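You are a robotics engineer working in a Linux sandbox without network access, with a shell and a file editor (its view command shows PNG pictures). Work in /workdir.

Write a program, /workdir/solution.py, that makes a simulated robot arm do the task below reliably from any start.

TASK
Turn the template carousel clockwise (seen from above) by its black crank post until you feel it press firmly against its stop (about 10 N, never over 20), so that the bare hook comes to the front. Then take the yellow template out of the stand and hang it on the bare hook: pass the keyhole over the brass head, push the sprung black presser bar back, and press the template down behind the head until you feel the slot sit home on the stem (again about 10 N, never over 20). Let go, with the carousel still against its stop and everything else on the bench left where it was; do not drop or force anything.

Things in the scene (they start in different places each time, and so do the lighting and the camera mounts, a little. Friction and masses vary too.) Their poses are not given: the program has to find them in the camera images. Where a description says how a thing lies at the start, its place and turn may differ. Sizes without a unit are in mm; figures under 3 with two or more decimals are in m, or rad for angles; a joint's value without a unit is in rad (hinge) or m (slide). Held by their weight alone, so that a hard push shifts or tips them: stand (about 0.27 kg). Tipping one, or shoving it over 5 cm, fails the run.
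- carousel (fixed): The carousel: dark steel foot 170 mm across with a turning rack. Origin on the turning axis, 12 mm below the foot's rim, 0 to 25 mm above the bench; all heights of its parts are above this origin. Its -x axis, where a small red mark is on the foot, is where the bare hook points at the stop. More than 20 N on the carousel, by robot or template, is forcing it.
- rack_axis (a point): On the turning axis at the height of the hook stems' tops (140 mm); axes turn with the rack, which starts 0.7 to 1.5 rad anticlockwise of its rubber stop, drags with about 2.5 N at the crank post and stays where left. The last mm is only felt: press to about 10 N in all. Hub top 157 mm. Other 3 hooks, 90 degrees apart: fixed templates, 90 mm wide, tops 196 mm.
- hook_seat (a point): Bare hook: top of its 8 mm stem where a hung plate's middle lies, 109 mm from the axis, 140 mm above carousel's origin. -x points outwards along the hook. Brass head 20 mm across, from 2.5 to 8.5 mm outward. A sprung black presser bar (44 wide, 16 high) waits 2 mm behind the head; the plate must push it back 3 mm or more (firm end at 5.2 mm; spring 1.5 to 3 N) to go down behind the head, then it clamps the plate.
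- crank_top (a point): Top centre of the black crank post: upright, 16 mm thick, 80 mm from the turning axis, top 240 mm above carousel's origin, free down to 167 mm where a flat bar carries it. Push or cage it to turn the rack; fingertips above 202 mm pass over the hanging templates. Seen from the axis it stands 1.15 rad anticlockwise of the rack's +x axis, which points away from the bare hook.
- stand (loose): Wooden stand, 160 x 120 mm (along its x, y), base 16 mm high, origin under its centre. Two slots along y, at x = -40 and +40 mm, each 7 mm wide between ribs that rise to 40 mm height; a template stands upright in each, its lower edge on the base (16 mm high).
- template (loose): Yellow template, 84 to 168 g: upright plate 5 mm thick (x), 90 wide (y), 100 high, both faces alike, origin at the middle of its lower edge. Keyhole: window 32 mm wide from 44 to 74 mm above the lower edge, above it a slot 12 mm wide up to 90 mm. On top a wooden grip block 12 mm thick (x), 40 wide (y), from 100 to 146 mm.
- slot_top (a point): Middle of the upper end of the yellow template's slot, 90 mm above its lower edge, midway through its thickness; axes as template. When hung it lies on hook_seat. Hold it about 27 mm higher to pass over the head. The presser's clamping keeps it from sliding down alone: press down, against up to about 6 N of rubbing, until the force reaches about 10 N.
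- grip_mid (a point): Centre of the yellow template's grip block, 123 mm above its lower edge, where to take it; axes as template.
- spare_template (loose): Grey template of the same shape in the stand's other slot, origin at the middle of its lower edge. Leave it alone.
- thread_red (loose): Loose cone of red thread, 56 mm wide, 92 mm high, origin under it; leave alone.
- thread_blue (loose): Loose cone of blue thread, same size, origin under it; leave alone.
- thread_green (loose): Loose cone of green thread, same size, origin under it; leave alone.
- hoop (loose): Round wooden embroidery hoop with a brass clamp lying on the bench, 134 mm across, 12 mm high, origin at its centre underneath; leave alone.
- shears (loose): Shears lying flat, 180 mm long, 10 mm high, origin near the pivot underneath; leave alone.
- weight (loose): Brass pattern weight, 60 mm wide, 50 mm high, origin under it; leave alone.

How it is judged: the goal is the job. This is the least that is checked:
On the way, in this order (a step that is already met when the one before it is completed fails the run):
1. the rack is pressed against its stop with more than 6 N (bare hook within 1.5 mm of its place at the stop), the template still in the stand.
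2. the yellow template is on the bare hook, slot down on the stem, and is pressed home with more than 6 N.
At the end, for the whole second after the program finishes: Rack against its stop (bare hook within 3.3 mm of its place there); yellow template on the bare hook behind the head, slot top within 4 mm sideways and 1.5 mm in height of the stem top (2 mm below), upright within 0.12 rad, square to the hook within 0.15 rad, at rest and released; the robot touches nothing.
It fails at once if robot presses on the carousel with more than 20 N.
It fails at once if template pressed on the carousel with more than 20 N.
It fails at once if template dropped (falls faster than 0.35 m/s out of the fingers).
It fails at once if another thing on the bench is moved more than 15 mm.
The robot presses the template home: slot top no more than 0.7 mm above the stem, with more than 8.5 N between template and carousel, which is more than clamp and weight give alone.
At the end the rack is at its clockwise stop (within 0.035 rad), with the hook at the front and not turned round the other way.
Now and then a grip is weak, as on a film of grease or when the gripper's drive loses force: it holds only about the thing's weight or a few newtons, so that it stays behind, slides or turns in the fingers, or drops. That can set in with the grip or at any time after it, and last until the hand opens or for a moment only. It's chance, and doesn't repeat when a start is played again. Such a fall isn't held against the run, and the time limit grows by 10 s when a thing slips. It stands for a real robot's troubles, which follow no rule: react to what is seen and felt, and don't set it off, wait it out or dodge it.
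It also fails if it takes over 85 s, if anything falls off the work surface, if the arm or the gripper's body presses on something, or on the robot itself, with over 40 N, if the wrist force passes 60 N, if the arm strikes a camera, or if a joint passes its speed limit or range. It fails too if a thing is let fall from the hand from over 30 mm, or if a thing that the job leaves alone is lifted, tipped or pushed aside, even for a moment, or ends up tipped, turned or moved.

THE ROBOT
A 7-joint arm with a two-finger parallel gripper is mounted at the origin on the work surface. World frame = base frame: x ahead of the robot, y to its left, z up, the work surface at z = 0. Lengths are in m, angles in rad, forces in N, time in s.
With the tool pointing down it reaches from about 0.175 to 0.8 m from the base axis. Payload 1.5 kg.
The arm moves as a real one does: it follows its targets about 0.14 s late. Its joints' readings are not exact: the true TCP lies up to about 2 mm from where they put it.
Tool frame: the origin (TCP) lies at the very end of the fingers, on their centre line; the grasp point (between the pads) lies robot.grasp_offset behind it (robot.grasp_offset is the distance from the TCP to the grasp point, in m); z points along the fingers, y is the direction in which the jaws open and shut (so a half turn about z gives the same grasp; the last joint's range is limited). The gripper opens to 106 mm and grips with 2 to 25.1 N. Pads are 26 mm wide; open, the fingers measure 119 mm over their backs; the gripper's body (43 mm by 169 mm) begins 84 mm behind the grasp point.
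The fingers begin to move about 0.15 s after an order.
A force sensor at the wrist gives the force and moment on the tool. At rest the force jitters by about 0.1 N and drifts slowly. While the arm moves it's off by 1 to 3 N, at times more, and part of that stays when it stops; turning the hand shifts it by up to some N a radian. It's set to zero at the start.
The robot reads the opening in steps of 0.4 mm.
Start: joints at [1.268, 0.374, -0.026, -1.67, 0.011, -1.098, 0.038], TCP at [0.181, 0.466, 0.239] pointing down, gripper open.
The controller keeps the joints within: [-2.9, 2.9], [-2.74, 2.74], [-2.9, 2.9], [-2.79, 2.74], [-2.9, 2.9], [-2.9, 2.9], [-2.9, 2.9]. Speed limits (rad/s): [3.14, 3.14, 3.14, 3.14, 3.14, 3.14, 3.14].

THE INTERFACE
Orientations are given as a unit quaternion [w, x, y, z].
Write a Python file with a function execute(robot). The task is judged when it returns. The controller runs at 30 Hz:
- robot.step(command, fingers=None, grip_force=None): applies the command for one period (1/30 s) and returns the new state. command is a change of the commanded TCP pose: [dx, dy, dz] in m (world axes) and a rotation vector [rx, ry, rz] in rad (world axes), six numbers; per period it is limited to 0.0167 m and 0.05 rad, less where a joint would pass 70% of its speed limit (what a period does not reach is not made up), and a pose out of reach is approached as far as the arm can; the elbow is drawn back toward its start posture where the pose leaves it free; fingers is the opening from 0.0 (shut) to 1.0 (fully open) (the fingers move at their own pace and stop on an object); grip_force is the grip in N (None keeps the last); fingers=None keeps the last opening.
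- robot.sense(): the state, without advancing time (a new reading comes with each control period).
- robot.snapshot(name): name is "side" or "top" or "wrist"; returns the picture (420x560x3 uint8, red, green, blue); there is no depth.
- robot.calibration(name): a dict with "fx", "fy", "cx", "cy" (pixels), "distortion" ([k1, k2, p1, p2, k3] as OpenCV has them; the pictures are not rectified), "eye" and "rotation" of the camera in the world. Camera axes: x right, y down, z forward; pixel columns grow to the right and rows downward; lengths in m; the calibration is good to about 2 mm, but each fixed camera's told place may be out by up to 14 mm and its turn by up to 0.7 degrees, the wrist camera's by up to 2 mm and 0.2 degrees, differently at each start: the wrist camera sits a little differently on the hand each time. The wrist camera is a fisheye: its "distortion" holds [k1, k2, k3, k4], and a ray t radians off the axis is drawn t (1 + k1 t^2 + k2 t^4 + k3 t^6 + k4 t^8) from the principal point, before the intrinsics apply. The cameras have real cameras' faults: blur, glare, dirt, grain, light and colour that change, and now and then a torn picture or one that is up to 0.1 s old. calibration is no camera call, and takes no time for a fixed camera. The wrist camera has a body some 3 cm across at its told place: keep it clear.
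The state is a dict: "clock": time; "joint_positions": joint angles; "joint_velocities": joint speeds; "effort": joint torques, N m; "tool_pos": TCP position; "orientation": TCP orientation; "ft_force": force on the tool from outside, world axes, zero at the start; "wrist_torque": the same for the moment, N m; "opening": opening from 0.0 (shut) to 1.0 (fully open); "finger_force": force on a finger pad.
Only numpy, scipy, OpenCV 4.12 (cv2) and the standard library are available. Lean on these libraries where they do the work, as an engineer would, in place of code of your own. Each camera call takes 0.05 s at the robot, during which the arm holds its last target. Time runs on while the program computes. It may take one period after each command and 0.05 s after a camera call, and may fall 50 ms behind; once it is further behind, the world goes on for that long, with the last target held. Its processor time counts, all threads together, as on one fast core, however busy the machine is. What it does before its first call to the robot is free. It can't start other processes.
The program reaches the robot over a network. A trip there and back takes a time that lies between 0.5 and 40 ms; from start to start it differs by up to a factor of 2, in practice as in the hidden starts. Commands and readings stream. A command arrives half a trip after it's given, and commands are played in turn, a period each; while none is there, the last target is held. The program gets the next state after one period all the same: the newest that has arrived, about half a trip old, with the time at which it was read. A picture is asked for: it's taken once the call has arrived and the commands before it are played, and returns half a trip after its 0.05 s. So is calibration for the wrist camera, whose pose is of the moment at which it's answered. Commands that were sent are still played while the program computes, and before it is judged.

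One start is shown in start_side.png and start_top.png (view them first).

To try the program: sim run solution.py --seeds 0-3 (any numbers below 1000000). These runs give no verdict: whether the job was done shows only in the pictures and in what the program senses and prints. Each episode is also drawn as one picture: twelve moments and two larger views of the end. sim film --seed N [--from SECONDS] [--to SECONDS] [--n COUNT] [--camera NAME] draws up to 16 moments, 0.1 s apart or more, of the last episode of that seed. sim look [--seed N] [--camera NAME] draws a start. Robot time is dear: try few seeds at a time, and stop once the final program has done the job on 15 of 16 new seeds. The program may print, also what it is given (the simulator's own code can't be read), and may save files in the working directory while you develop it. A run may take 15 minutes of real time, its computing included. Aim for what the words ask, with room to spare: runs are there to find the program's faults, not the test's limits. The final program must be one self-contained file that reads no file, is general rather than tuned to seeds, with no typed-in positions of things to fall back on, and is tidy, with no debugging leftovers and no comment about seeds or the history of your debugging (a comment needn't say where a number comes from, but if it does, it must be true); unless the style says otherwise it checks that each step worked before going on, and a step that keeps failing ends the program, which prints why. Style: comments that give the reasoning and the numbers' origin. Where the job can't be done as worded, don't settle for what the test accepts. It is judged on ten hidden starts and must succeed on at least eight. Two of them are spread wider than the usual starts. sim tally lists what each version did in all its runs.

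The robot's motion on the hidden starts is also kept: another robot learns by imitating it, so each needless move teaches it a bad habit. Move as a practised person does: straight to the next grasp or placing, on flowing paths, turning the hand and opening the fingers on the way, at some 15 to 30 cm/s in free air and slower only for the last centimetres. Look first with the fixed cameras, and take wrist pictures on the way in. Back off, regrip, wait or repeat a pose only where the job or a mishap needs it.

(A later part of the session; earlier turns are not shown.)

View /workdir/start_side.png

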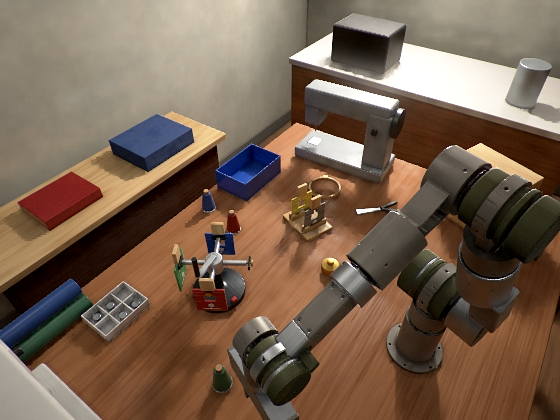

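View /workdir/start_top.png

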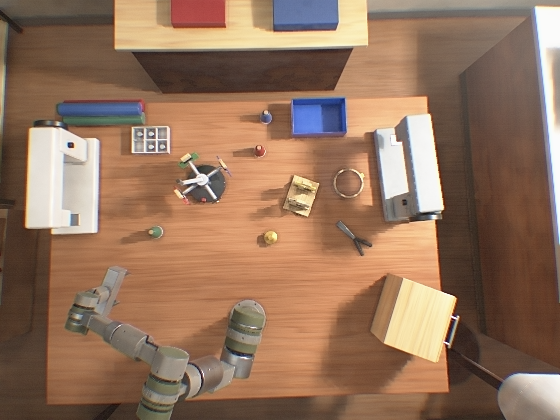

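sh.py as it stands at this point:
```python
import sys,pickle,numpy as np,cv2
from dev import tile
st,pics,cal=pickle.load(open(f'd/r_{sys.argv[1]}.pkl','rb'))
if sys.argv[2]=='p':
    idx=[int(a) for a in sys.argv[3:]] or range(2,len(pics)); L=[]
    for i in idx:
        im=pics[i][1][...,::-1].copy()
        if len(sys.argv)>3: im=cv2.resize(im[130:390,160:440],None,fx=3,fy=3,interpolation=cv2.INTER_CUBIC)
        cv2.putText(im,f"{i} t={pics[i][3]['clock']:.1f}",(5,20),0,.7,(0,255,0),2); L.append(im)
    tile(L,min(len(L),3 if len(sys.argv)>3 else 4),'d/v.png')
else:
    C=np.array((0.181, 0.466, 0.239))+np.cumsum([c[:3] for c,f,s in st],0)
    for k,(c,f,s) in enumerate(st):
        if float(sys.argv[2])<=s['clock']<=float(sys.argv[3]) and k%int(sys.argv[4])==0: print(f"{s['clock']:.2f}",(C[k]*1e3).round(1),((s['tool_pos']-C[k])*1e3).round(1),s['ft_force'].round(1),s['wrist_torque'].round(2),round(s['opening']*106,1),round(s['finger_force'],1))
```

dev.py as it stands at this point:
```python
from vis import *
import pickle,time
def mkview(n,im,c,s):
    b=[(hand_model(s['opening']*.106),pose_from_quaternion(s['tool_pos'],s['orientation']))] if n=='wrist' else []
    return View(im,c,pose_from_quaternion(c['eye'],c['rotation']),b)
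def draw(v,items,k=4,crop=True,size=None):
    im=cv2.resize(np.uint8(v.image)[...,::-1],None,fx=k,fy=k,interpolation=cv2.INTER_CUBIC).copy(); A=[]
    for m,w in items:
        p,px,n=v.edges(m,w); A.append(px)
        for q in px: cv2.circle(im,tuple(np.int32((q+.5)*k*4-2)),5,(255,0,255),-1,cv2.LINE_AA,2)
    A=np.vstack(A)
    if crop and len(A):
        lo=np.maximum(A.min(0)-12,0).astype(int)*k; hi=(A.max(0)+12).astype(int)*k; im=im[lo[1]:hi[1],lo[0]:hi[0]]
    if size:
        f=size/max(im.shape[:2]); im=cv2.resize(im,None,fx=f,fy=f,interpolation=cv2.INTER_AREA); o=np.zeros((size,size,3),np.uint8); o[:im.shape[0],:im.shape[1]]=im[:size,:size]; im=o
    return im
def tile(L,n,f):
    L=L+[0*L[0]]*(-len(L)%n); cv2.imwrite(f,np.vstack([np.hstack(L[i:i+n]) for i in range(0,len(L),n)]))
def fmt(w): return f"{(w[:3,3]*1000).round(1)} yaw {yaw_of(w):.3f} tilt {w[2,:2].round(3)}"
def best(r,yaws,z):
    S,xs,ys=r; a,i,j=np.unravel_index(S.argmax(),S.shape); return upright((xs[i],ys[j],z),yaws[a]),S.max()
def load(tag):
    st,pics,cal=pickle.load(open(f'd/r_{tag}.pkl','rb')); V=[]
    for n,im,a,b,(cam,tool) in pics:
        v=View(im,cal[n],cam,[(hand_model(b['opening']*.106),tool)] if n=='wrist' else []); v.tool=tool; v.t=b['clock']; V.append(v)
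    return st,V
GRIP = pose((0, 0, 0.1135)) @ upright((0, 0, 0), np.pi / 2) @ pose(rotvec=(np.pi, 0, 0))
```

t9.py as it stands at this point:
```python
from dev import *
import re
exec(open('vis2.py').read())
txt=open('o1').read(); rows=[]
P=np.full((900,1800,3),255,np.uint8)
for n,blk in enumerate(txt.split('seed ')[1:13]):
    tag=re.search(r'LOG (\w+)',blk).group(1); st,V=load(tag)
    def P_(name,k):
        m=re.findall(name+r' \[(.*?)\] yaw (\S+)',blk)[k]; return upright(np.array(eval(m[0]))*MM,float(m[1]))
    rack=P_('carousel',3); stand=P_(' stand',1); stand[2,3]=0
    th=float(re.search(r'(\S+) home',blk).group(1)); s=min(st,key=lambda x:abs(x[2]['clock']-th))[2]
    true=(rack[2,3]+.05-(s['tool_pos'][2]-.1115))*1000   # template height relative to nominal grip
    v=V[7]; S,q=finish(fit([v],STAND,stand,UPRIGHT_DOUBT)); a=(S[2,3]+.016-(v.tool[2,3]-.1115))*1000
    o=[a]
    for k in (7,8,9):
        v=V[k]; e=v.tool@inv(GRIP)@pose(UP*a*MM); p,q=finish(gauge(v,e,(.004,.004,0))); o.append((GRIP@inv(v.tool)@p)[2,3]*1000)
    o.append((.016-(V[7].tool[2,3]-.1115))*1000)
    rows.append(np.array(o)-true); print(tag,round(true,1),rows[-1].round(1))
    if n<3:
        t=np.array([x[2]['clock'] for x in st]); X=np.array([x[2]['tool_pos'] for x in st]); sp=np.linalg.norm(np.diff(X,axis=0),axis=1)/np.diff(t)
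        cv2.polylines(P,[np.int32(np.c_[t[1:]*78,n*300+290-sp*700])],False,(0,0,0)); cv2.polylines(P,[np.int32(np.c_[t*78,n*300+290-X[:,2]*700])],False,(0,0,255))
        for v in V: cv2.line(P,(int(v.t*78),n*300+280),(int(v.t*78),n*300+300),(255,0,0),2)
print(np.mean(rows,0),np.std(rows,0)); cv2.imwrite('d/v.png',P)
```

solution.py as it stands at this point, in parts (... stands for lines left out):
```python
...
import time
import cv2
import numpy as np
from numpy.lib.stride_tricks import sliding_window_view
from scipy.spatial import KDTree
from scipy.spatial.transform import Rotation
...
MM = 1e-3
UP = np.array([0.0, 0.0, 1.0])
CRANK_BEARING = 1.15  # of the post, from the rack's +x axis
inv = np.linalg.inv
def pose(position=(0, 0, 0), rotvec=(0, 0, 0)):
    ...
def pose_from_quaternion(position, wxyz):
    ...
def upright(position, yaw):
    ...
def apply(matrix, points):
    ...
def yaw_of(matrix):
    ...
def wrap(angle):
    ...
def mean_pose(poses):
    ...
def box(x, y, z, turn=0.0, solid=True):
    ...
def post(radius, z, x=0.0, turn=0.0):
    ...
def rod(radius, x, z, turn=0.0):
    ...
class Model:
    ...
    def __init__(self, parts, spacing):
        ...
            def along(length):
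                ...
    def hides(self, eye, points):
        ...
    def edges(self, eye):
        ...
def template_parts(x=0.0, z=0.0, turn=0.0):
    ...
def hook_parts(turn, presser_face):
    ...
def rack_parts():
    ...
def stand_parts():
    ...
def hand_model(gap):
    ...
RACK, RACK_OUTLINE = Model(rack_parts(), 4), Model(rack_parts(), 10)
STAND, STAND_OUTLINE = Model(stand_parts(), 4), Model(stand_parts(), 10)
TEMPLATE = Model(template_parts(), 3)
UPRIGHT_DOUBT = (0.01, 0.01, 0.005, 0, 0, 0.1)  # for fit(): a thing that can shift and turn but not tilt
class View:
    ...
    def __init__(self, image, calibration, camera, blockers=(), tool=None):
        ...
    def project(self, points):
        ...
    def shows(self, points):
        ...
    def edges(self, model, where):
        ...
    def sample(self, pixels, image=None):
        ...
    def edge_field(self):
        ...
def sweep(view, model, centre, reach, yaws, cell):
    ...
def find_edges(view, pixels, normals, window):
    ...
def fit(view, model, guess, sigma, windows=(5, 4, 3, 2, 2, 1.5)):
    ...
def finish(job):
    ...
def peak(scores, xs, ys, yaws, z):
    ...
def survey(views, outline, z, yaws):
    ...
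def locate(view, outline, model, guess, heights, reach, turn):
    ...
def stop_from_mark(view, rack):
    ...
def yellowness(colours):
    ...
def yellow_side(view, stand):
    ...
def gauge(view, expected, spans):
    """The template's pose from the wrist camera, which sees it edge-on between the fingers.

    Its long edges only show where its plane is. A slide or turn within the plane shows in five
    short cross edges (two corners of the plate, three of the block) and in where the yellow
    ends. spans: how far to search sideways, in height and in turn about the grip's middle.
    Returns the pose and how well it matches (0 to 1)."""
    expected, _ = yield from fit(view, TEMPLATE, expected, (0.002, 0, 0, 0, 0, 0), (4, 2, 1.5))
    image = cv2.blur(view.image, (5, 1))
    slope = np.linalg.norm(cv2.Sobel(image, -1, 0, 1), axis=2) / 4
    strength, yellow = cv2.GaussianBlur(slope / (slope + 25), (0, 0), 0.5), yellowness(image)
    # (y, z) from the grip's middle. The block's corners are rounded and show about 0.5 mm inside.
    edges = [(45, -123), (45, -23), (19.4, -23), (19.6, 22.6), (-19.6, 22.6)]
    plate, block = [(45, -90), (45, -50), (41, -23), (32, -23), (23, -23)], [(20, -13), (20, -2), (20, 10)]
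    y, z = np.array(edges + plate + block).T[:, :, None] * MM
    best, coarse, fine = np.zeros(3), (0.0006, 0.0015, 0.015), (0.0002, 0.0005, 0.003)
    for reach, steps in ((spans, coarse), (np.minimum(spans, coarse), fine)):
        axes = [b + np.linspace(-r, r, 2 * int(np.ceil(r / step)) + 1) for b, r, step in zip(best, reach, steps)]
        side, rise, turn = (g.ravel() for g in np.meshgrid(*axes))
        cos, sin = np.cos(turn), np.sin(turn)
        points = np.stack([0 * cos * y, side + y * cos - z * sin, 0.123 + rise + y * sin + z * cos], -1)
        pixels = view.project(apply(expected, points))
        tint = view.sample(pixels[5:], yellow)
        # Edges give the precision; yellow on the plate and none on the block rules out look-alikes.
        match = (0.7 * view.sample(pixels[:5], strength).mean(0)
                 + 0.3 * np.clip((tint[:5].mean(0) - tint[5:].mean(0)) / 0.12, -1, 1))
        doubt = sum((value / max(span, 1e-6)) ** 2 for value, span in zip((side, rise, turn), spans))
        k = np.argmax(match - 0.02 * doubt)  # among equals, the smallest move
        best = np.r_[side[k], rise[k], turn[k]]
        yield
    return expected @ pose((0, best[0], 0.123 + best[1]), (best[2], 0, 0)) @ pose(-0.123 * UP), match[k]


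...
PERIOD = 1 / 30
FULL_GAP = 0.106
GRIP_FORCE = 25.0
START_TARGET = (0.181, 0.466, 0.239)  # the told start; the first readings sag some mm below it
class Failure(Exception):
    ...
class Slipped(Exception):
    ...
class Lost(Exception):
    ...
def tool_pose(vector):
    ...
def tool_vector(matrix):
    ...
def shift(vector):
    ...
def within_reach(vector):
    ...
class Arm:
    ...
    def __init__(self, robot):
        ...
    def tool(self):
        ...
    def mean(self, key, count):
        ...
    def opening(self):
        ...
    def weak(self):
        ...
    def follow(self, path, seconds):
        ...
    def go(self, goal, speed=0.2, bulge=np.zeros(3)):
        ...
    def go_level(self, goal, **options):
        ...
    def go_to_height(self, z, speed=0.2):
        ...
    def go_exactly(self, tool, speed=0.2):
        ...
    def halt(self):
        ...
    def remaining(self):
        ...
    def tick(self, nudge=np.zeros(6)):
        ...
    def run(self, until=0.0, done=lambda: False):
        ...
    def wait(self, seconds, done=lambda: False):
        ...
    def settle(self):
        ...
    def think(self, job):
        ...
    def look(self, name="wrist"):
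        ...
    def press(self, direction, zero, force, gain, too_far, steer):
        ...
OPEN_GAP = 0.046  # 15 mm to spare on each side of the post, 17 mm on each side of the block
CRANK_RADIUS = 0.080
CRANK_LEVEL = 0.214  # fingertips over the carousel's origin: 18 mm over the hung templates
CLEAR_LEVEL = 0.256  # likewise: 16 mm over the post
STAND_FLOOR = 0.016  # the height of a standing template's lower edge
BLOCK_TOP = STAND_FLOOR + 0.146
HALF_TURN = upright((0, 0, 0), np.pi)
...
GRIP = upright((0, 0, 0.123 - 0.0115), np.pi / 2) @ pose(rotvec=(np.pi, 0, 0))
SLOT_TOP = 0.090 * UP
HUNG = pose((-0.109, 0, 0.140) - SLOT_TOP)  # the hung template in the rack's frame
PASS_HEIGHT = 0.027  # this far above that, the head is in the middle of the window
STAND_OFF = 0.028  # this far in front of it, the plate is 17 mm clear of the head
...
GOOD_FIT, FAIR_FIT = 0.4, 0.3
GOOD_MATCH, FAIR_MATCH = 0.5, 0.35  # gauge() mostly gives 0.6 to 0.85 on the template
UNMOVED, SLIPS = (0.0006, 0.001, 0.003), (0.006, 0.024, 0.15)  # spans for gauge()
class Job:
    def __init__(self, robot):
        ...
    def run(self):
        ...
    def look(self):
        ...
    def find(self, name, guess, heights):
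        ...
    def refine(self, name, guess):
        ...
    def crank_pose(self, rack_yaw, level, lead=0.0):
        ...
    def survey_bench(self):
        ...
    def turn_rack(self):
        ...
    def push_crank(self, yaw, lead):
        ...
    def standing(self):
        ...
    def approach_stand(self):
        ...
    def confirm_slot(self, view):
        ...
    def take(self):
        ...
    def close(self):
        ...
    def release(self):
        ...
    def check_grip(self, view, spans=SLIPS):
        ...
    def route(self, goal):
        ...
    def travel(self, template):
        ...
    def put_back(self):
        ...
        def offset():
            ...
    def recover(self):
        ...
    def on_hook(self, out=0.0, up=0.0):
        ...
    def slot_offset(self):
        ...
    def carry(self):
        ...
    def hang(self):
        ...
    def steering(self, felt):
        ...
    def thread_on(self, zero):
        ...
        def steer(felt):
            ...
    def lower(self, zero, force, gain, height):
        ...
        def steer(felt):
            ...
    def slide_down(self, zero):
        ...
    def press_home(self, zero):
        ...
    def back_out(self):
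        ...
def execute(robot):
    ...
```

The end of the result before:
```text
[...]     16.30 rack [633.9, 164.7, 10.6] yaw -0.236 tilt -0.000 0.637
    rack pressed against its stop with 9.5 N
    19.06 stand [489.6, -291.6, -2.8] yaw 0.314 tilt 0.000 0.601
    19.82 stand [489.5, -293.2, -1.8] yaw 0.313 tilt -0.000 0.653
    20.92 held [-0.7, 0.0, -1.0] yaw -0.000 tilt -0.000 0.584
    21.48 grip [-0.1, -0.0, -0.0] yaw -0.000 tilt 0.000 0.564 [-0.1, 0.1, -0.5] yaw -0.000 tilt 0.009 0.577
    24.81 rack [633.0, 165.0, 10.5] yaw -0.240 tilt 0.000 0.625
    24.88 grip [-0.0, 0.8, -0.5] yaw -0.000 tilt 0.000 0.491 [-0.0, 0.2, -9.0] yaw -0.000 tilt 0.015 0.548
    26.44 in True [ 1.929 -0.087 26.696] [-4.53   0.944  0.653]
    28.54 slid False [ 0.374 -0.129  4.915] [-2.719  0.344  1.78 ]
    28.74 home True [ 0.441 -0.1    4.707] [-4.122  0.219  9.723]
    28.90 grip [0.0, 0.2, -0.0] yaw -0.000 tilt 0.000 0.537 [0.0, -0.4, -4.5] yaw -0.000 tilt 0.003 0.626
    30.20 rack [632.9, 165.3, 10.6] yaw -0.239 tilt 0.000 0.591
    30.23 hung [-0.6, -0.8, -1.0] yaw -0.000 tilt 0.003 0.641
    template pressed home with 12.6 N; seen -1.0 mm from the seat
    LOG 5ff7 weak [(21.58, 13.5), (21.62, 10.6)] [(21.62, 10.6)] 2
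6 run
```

```bash
cd /workdir; python3 sh.py eb4d 10.6 12.2 2; echo; python3 sh.py 5ff7 21.3 22.1 1; cat > dev.py <<'E'
exec(open('/workdir/solution.py').read())
import pickle,re
def draw(v,items,k=4):
    im=cv2.resize(np.uint8(np.clip(v.image,0,255))[...,::-1],None,fx=k,fy=k,interpolation=cv2.INTER_CUBIC).copy()
    for m,w in items:
        for q in v.edges(m,w)[1]: cv2.circle(im,tuple(np.int32((q+.5)*k*4-2)),5,(255,0,255),-1,cv2.LINE_AA,2)
    return im
def tile(L,n,f):
    L=L+[0*L[0]]*(-len(L)%n); cv2.imwrite(f,np.vstack([np.hstack(L[i:i+n]) for i in range(0,len(L),n)]))
def fmt(w): return f"{(w[:3,3]*1000).round(1)} yaw {yaw_of(w):.3f} tilt {w[2,:2].round(3)}"
def load(tag):
    st,pics,cal=pickle.load(open(f'd/r_{tag}.pkl','rb')); V=[]
    for n,im,a,b,(cam,tool) in pics:
        v=View(im,cal[n],cam,[(hand_model(b['opening']*.106),tool)] if n=='wrist' else [],tool); v.t=b['clock']; v.raw=im; v.gap=b['opening']*106; V.append(v)
    return st,V
E
cat > t11.py <<'E'
from dev import *
L=[]
for tag,ii in (('a2fd',(7,8,9,10,11,12)),('b280',(7,8,9)),('5ff7',(7,8,9,10)),('f5f4',(7,8,9,10)),('093d',(7,8,9)),('e917',(7,8,9)),('18fb',(7,8,9)),('eb4d',(7,8))):
    st,V=load(tag)
    for i in ii:
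        im=cv2.resize(V[i].raw[155:350,276:312,::-1],None,fx=4,fy=4,interpolation=cv2.INTER_CUBIC); cv2.putText(im,f'{tag} {i}',(2,14),0,.5,(0,255,0),2); L.append(im)
tile(L,14,'d/v.png')
E
python3 t11.py
```

View /workdir/d/v.png

```text
10.65 [ 500.9 -142.2  127.5] [0.1 0.1 0.1] [-0.4 -0.7 -0.2] [-0.    0.    0.01] 20.2 0.0
10.72 [ 500.9 -142.2  127.5] [0.1 0.1 0. ] [-0.4 -0.8 -0.1] [-0.    0.02  0.  ] 11.9 25.0
10.86 [ 500.9 -142.2  128. ] [ 0.1  0.1 -0.5] [-0.3 -0.4  1. ] [0.01 0.   0.01] 11.9 25.0
10.93 [ 500.9 -142.2  131.6] [ 0.1  0.1 -4.1] [-0.1 -0.6  0.4] [-0.01 -0.03  0.01] 11.9 5.9
10.99 [ 500.9 -142.2  134.3] [-0.1  0.2 -6.9] [ 0.3 -0.8 -0.1] [-0.03 -0.15  0.01] 11.9 3.0
11.06 [ 500.9 -142.2  134.3] [-1.7  0.8 -5.5] [-0.5 -0.1 -0.7] [ 0.02 -0.11  0.03] 12.2 2.9
11.12 [ 500.9 -142.2  134.3] [-0.7  0.6 -2.6] [ 0.6 -0.8 -0.4] [ 0.03 -0.15  0.02] 12.2 2.9
11.27 [ 500.9 -142.2  134.3] [-0.7  0.4 -1.2] [ 0.1 -0.3 -0.4] [ 0.02 -0.13  0.02] 12.2 2.9
11.33 [ 500.9 -142.2  133.8] [-0.6  0.4 -0.6] [ 0.2 -0.6 -0.4] [ 0.02 -0.13  0.03] 12.2 2.9
11.40 [ 500.9 -142.2  132.9] [-0.5  0.3  0.4] [ 0.3 -0.4 -0.3] [ 0.03 -0.12  0.03] 12.2 2.9
11.47 [ 500.9 -142.2  132.1] [-0.5  0.3  1.3] [ 0.1 -0.4 -0.2] [ 0.03 -0.13  0.03] 12.2 2.9
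11.53 [ 500.9 -142.2  131.2] [-0.2  0.3  2.1] [-0.  -0.1 -0.1] [ 0.06 -0.1   0.01] 11.9 2.9
11.60 [ 500.9 -142.2  130.4] [0.1 0.  2.5] [-0.  -0.6  0.3] [ 0.01 -0.02  0.02] 11.9 2.9
11.67 [ 500.9 -142.2  129.6] [ 0.3 -0.3  2.4] [-0.1 -0.6  0.2] [-0.01  0.04  0.01] 11.9 2.9
11.73 [ 500.9 -142.2  128.9] [ 0.3 -0.3  2.2] [-0.3 -0.3  0.3] [-0.02  0.01  0.01] 11.9 2.9
11.80 [ 500.9 -142.2  128.1] [ 0.2 -0.1  1.9] [-0.2 -0.5  0.6] [-0.02 -0.01  0.01] 11.9 2.9
11.87 [ 500.9 -142.2  127.4] [0.2 0.  1.7] [ 0.1 -0.4  0.1] [-0.01 -0.03  0.01] 11.9 2.9
11.93 [ 500.9 -142.2  126.6] [0.2 0.1 1.6] [ 0.2 -0.8  0.3] [ 0.01 -0.06 -0.  ] 11.9 2.9
12.07 [ 500.9 -142.2  126.2] [0.1 0.2 0.2] [ 0.  -0.5  0.5] [ 0.01 -0.09 -0.  ] 11.9 2.9
12.14 [ 500.9 -142.2  126.2] [-0.   0.2 -0.2] [-0.  -0.6  0.1] [ 0.02 -0.11  0.  ] 11.9 2.9

21.32 [ 527.7 -280.6  157.5] [ -0.9   0.1 -11.2] [ 0.6 -0.5 -0.6] [-0.03 -0.04 -0.01] 11.9 25.0
21.45 [ 527.7 -280.6  158. ] [ 0.   0.2 -2.4] [ 0.5  0.1 -1.1] [ 0.01 -0.04 -0.  ] 11.9 25.0
21.48 [ 527.7 -280.6  159.6] [-0.   0.2 -3.3] [ 1.   0.2 -1. ] [-0.   -0.04 -0.  ] 11.9 25.0
21.52 [ 527.7 -280.6  161.9] [-0.3  0.2 -5.5] [ 0.5  0.3 -1.9] [ 0.   -0.04  0.  ] 11.9 25.0
21.55 [ 527.7 -280.6  165.3] [-0.6  0.4 -8.8] [ 0.4  0.4 -1.3] [ 0.   -0.03 -0.  ] 11.9 25.0
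21.58 [ 527.7 -280.6  169.6] [ -1.    0.5 -12.9] [ 0.5  0.4 -2.2] [ 0.01 -0.03 -0.  ] 11.9 13.5
21.62 [ 527.7 -280.6  174.6] [ -1.2   0.7 -17.1] [ 1.1  0.2 -1.7] [-0.   -0.03 -0.01] 11.9 10.6
21.65 [ 527.7 -280.6  180.2] [ -1.3   0.8 -21. ] [ 1.1  0.8 -2.9] [ 0.01 -0.05 -0.01] 11.9 25.0
21.68 [ 527.7 -280.6  185.9] [ -1.4   0.9 -24.4] [ 0.5  0.5 -2.9] [ 0.03 -0.   -0.  ] 11.9 25.0
21.72 [ 527.7 -280.6  191.7] [ -1.4   0.8 -26.7] [ 0.1  0.2 -2.4] [ 0.01 -0.03 -0.01] 11.9 25.0
21.75 [ 527.7 -280.6  197.3] [ -1.2   0.6 -27.8] [ 0.4  0.6 -2.6] [-0.   -0.02 -0.01] 11.9 25.0
21.78 [ 527.6 -280.4  202.3] [ -0.9   0.  -27.7] [ 0.7  0.5 -3.2] [-0.01 -0.03 -0.01] 11.9 25.0
21.82 [ 527.4 -279.6  206.9] [ -0.3  -1.  -26.7] [ 1.2 -0.4 -2.3] [-0.01 -0.02 -0.01] 11.9 25.0
21.85 [ 526.9 -278.4  211.2] [  0.3  -2.5 -25.2] [ 0.6 -0.2 -1.9] [-0.01 -0.03 -0.  ] 11.9 25.0
21.88 [ 526.2 -276.7  214.9] [  1.1  -4.3 -23.3] [ 0.2 -0.2 -2.1] [-0.01 -0.04 -0.01] 11.9 25.0
21.92 [ 525.4 -274.5  218.1] [  2.   -6.3 -21.2] [ 1.4  0.5 -1.8] [-0.01 -0.04 -0.01] 11.9 25.0
21.95 [ 524.4 -271.9  220.4] [  2.8  -8.6 -18.6] [ 1.4  0.3 -1.1] [-0.01 -0.06 -0.01] 11.9 25.0
21.98 [ 523.3 -268.9  222. ] [  3.4 -11.1 -15.6] [ 2.1 -0.3 -1.5] [-0.04 -0.04 -0.01] 11.9 25.0
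22.02 [ 522.  -265.4  222.5] [  4.  -13.5 -12.1] [ 0.9 -0.9 -1.2] [-0.06 -0.03 -0.  ] 11.9 25.0
22.05 [ 520.6 -261.5  222.5] [  4.9 -15.6  -8.5] [-0.1 -1.6 -1.4] [-0.06 -0.02 -0.01] 11.9 25.0
22.08 [ 519.  -257.3  222.5] [  6.  -17.3  -5.5] [-0.  -1.1 -1.5] [-0.01  0.03 -0.02] 11.9 25.0
```

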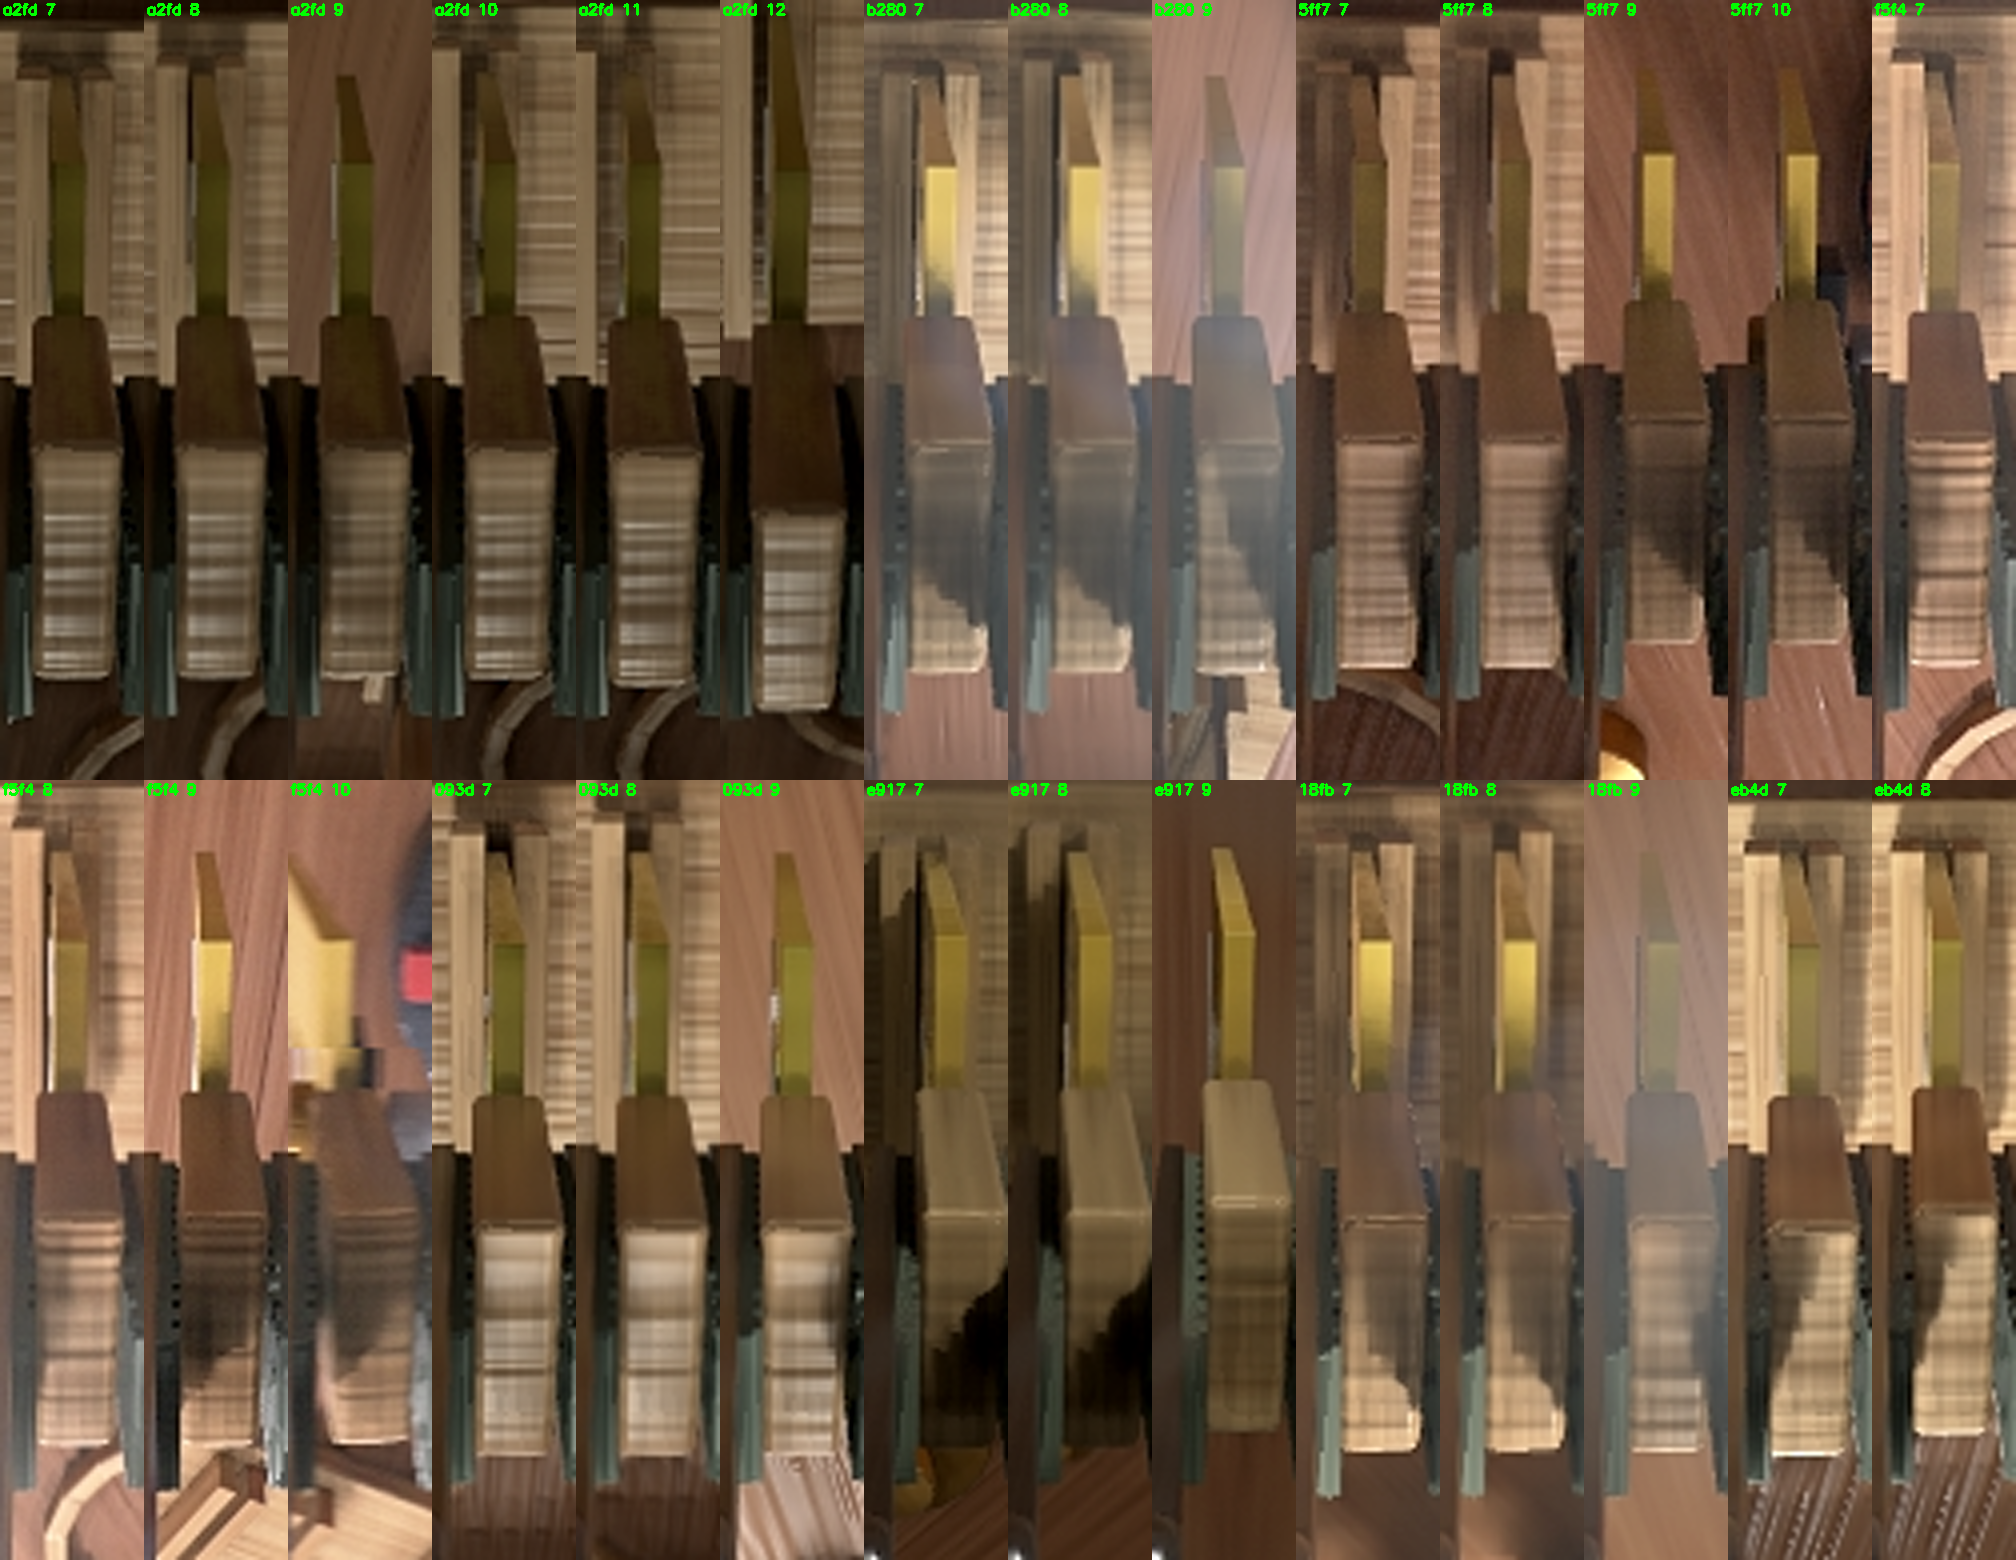

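```bash
cd /workdir; cat > g2.py <<'E'
def gauge(view, expected, spans):
    """The template's pose from the wrist camera, which sees it edge-on between the fingers.

    Its long edges only show where its plane is. A slide or turn within the plane shows in five
    short cross edges (two corners of the plate, three of the block) and in where the yellow
    ends. spans: how far to search sideways, in height and in turn about the grip's middle.
    Returns the pose and how well it matches (1 at best)."""
    expected, _ = yield from fit(view, TEMPLATE, expected, (0.002, 0, 0, 0, 0, 0), (4, 2, 1.5))
    # Points as (y, z) from the grip's middle. The block's rounded corners show 0.5 mm inside.
    edges = [(45, -123), (45, -23), (19.4, -23), (19.6, 22.6), (-19.6, 22.6)]
    plate = [(45, -108), (45, -85), (45, -45), (42, -23), (32, -23), (22, -23)]
    beside = [(48, -123), (52, -123), (20, -15), (20, 10)]
    y, z = np.array(edges + plate + beside).T[:, :, None] * MM

    def pixels_at(side, rise, turn):
        cos, sin = np.cos(turn), np.sin(turn)
        points = np.stack([0 * cos * y, side + y * cos - z * sin, 0.123 + rise + y * sin + z * cos], -1)
        return view.project(apply(expected, points))

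    # Glare and shade change the contrast from place to place, so it is judged along the template.
    ends = pixels_at(0.0, 0.0, 0.0)[[0, 4], 0]
    line = np.linspace(*ends, 100)[None]
    image = cv2.blur(view.image, (5, 1))
    slope = np.linalg.norm(cv2.Sobel(image, -1, 0, 1), axis=2)
    strength = cv2.GaussianBlur(slope / (slope + W[0] * np.mean(view.sample(line, slope)) + 1), (0, 0), 0.5)
    yellow = yellowness(image)
    low, high = np.percentile(view.sample(line, yellow), (25, 85))
    yellow = np.clip((yellow - np.float32(low)) / np.float32(max(high - low, 0.05) * W[1]), 0, 1)
    best, coarse, fine = np.zeros(3), (0.0006, 0.0015, 0.015), (0.0002, 0.0005, 0.003)
    for reach, steps in ((spans, coarse), (np.minimum(spans, coarse), fine)):
        axes = [b + np.linspace(-r, r, 2 * int(np.ceil(r / step)) + 1) for b, r, step in zip(best, reach, steps)]
        side, rise, turn = (g.ravel() for g in np.meshgrid(*axes))
        pixels = pixels_at(side, rise, turn)
        edge, tint = view.sample(pixels[:5], strength), view.sample(pixels[5:], yellow)
        # Edges give the precision; yellow on the plate and none beside it rules out look-alikes.
        match = (1 - W[2]) * edge.mean(0) + W[2] * (tint[:6].mean(0) - tint[6:].mean(0))
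        doubt = sum((value / max(span, 1e-6)) ** 2 for value, span in zip((side, rise, turn), spans))
        k = np.argmax(match - W[3] * doubt)  # among equals, the smallest move
        best = np.r_[side[k], rise[k], turn[k]]
        yield
    return expected @ pose((0, best[0], 0.123 + best[1]), (best[2], 0, 0)) @ pose(-0.123 * UP), match[k]
E
cat > t12.py <<'E'
from dev import *
import sys
W=eval(sys.argv[1])
if W: exec(open('g2.py').read())
tags={t:(8,9) for t in 'ba7d 63ab aa71 adba 6b09 d19e 662a 88c0 92c6 e497 dff6 18fb 8beb 757e 093d f5f4'.split()}
tags.update({'a2fd':(8,9,10),'b280':(8,9,10,11,12,13),'e917':(8,),'5ff7':(8,)})
G=[];M=[];bad=0;n=0;D={};E=[]
for tag,ii in tags.items():
    st,V=load(tag); v=V[7]; nom=v.tool@inv(GRIP)@pose(UP*(.1275-v.tool[2,3]))
    p,q=finish(gauge(v,nom,(.004,.002,0))); H=inv(v.tool)@p
    for i in ii:
        v=V[i]; w=v.tool@H
        for sd,r,tu in ((0,0,0),(0,.004,0),(0,.008,0),(0,.018,0),(0.001,.003,.07)):
            e=w@pose((0,sd,.123+r),(tu,0,0))@pose(-.123*UP)
            p,q=finish(gauge(v,e,UNMOVED)); p2,q2=finish(gauge(v,e,SLIPS)); d=(apply(inv(w)@p2,SLOT_TOP)-SLOT_TOP)*1e3
            D.setdefault(r,[]).append(q2-q); ok=abs(d[1])<1.5 and abs(d[2])<3; bad+=not ok; n+=1
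            if r==0: M.append(q)
    E.append(finish(gauge(V[4],V[4].tool@H,(.003,.014,.06)))[1])
    if tag in('e917','5ff7'):
        v=V[9]; w=v.tool@H; p,q=finish(gauge(v,w,UNMOVED)); p2,q2=finish(gauge(v,w,SLIPS)); G.append(f"{tag} {q2-q:.2f} {((apply(inv(w)@p2,SLOT_TOP)-SLOT_TOP)*1e3).round(1)}")
print(W,'bad',bad,n,'match',np.percentile(M,(0,10,50)).round(2),'empty',np.max(E).round(2),'gain0',np.sort(D[0])[-3:].round(2),{r:np.percentile(D[r],(0,10,50)).round(2).tolist() for r in D if r},G)
E
export OMP_NUM_THREADS=1; for w in 0 "(2,.6,.3,.02)" "(2,.6,.45,.02)" "(1.2,.6,.3,.02)" "(3,.6,.3,.02)" "(2,1,.3,.02)" "(2,.4,.3,.02)" "(2,.6,.3,.05)"; do echo "$w"; done | xargs -P4 -d'\n' -n1 python3 t12.py
```

```text
0 bad 23 215 match [0.41 0.48 0.69] empty 0.53 gain0 [0.06 0.07 0.08] {0.004: [0.01, 0.04, 0.06], 0.008: [0.04, 0.12, 0.17], 0.018: [0.21, 0.24, 0.31], 0.003: [0.05, 0.08, 0.17]} ['e917 0.09 [ 0.1 -1.  -6. ]', '5ff7 0.05 [-0.2 -1.  -8.5]']
(2, 0.6, 0.45, 0.02) bad 48 215 match [0.39 0.45 0.6 ] empty 0.48 gain0 [0.08 0.08 0.1 ] {0.004: [0.01, 0.04, 0.08], 0.008: [0.07, 0.12, 0.15], 0.018: [0.1, 0.15, 0.26], 0.003: [0.07, 0.12, 0.17]} ['e917 0.10 [ 0.1 -0.7 -6. ]', '5ff7 0.17 [-0.1 -6.1 12.3]']
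(2, 0.6, 0.3, 0.02) bad 17 215 match [0.38 0.47 0.58] empty 0.47 gain0 [0.07 0.07 0.1 ] {0.004: [0.02, 0.05, 0.08], 0.008: [0.09, 0.12, 0.18], 0.018: [0.13, 0.18, 0.3], 0.003: [0.06, 0.1, 0.19]} ['e917 0.09 [ 0.1 -0.9 -6. ]', '5ff7 0.08 [-0.1  0.2 -5. ]']
(1.2, 0.6, 0.3, 0.02) bad 25 215 match [0.45 0.54 0.64] empty 0.54 gain0 [0.07 0.07 0.08] {0.004: [0.01, 0.05, 0.07], 0.008: [0.1, 0.12, 0.17], 0.018: [0.17, 0.2, 0.31], 0.003: [0.09, 0.11, 0.2]} ['e917 0.08 [ 0.1 -0.9 -6. ]', '5ff7 0.10 [-0.1  0.2 -5. ]']
(2, 0.6, 0.3, 0.05) bad 24 215 match [0.38 0.43 0.58] empty 0.47 gain0 [0.09 0.1  0.15] {0.004: [0.03, 0.05, 0.12], 0.008: [0.11, 0.16, 0.23], 0.018: [0.13, 0.19, 0.31], 0.003: [0.08, 0.12, 0.21]} ['e917 0.13 [ 0.1 -0.9 -6.5]', '5ff7 0.18 [-0.1  0.2 -5.5]']
(3, 0.6, 0.3, 0.02) bad 35 215 match [0.33 0.39 0.53] empty 0.42 gain0 [0.09 0.09 0.11] {0.004: [-0.0, 0.05, 0.08], 0.008: [0.08, 0.12, 0.17], 0.018: [0.1, 0.16, 0.27], 0.003: [0.07, 0.11, 0.17]} ['e917 0.10 [ 0.1 -1.1 -6. ]', '5ff7 0.11 [-0.1  0.2 -5. ]']
(2, 0.4, 0.3, 0.02) bad 26 215 match [0.38 0.47 0.6 ] empty 0.51 gain0 [0.07 0.07 0.1 ] {0.004: [-0.0, 0.04, 0.08], 0.008: [0.09, 0.13, 0.18], 0.018: [0.14, 0.19, 0.3], 0.003: [0.06, 0.12, 0.19]} ['e917 0.08 [ 0.1 -0.9 -6. ]', '5ff7 0.11 [-0.1  0.8 -5. ]']
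(2, 1, 0.3, 0.02) bad 11 215 match [0.39 0.45 0.56] empty 0.45 gain0 [0.05 0.06 0.07] {0.004: [0.01, 0.03, 0.08], 0.008: [0.1, 0.12, 0.17], 0.018: [0.16, 0.2, 0.3], 0.003: [0.06, 0.08, 0.17]} ['e917 0.09 [ 0.1 -1.  -6. ]', '5ff7 0.08 [-0.1  0.2 -5. ]']
```

```bash
cd /workdir; cat > t13.py <<'E'
from dev import *
W=(2,1,.3,.02); exec(open('g2.py').read())
txt=open('o1').read(); R=[]
E=np.array([(0,45,0),(0,45,100),(0,20,100),(0,20,146),(0,-20,146)])*MM
for blk in txt.split('seed ')[1:13]:
    tag=re.search(r'LOG (\w+)',blk).group(1)
    if tag=='e917': continue
    st,V=load(tag)
    rz=eval(re.findall(r'carousel \[(.*?)\] yaw',blk)[3])[2]*MM
    th=float(re.search(r'(\S+) home',blk).group(1)); s=min(st,key=lambda x:abs(x[2]['clock']-th))[2]
    true=rz+.05-(s['tool_pos'][2]-.1115)
    for k in (8,9):
        v=V[k]; p,q=finish(gauge(v,v.tool@inv(GRIP)@pose(UP*true),(.004,0,0)))
        px=v.project(apply(p,E)); off,tr=find_edges(v,px,np.tile([0.,1],(5,1)),2.5)
        J=(v.project(apply(p,E+[0,MM,0]))-px)[:,1]; r=off/J; R.append(r-r[1]); print(tag,k,(r-r[1]).round(2),round(r[1],2))
print(np.median(R,0))
E
python3 t13.py
```

```text
ba7d 8 [ 1.05  0.   -0.79 -0.21 -0.05] 0.1
ba7d 9 [ 0.79  0.    0.61 -0.08 -0.02] -0.09
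63ab 8 [ 0.39  0.   -1.09 -0.13  0.25] 0.1
63ab 9 [ 0.44  0.   -0.8   0.14  0.37] -0.12
aa71 8 [ 0.72  0.   -0.93 -0.18  0.71] 0.04
aa71 9 [ 0.42  0.   -0.91  0.16  0.05] -0.01
adba 8 [ 0.66  0.   -0.76 -0.56  0.85] 0.22
adba 9 [ 0.66  0.   -0.6  -0.31  0.88] 0.05
6b09 8 [0.64 0.   0.6  0.36 0.69] -0.35
6b09 9 [ 0.62  0.   -0.84 -0.49  0.27] 0.07
d19e 8 [ 0.91  0.   -0.06  0.81  1.99] -1.13
d19e 9 [ 0.72  0.   -0.35  0.73  1.64] -0.58
662a 8 [ 0.76  0.   -0.97  0.44  1.03] -0.31
662a 9 [ 0.71  0.   -0.85  0.48  0.95] -0.03
88c0 8 [ 0.18  0.   -1.1  -0.18  0.53] 0.06
88c0 9 [ 0.28  0.   -0.66 -0.25  0.9 ] 0.03
92c6 8 [-0.46  0.   -1.12  0.18  0.78] -0.36
92c6 9 [-0.61  0.   -1.15 -0.92 -0.08] 0.75
e497 8 [ 0.28  0.   -1.08  0.18  0.48] 0.22
e497 9 [ 0.25  0.   -0.97 -0.95 -0.14] 0.11
dff6 8 [ 0.49  0.   -0.52 -1.02  1.51] 0.22
dff6 9 [ 0.3   0.   -0.76 -1.35  0.51] 0.3
[ 0.55667392  0.         -0.81904574 -0.15302472  0.61137476]
```

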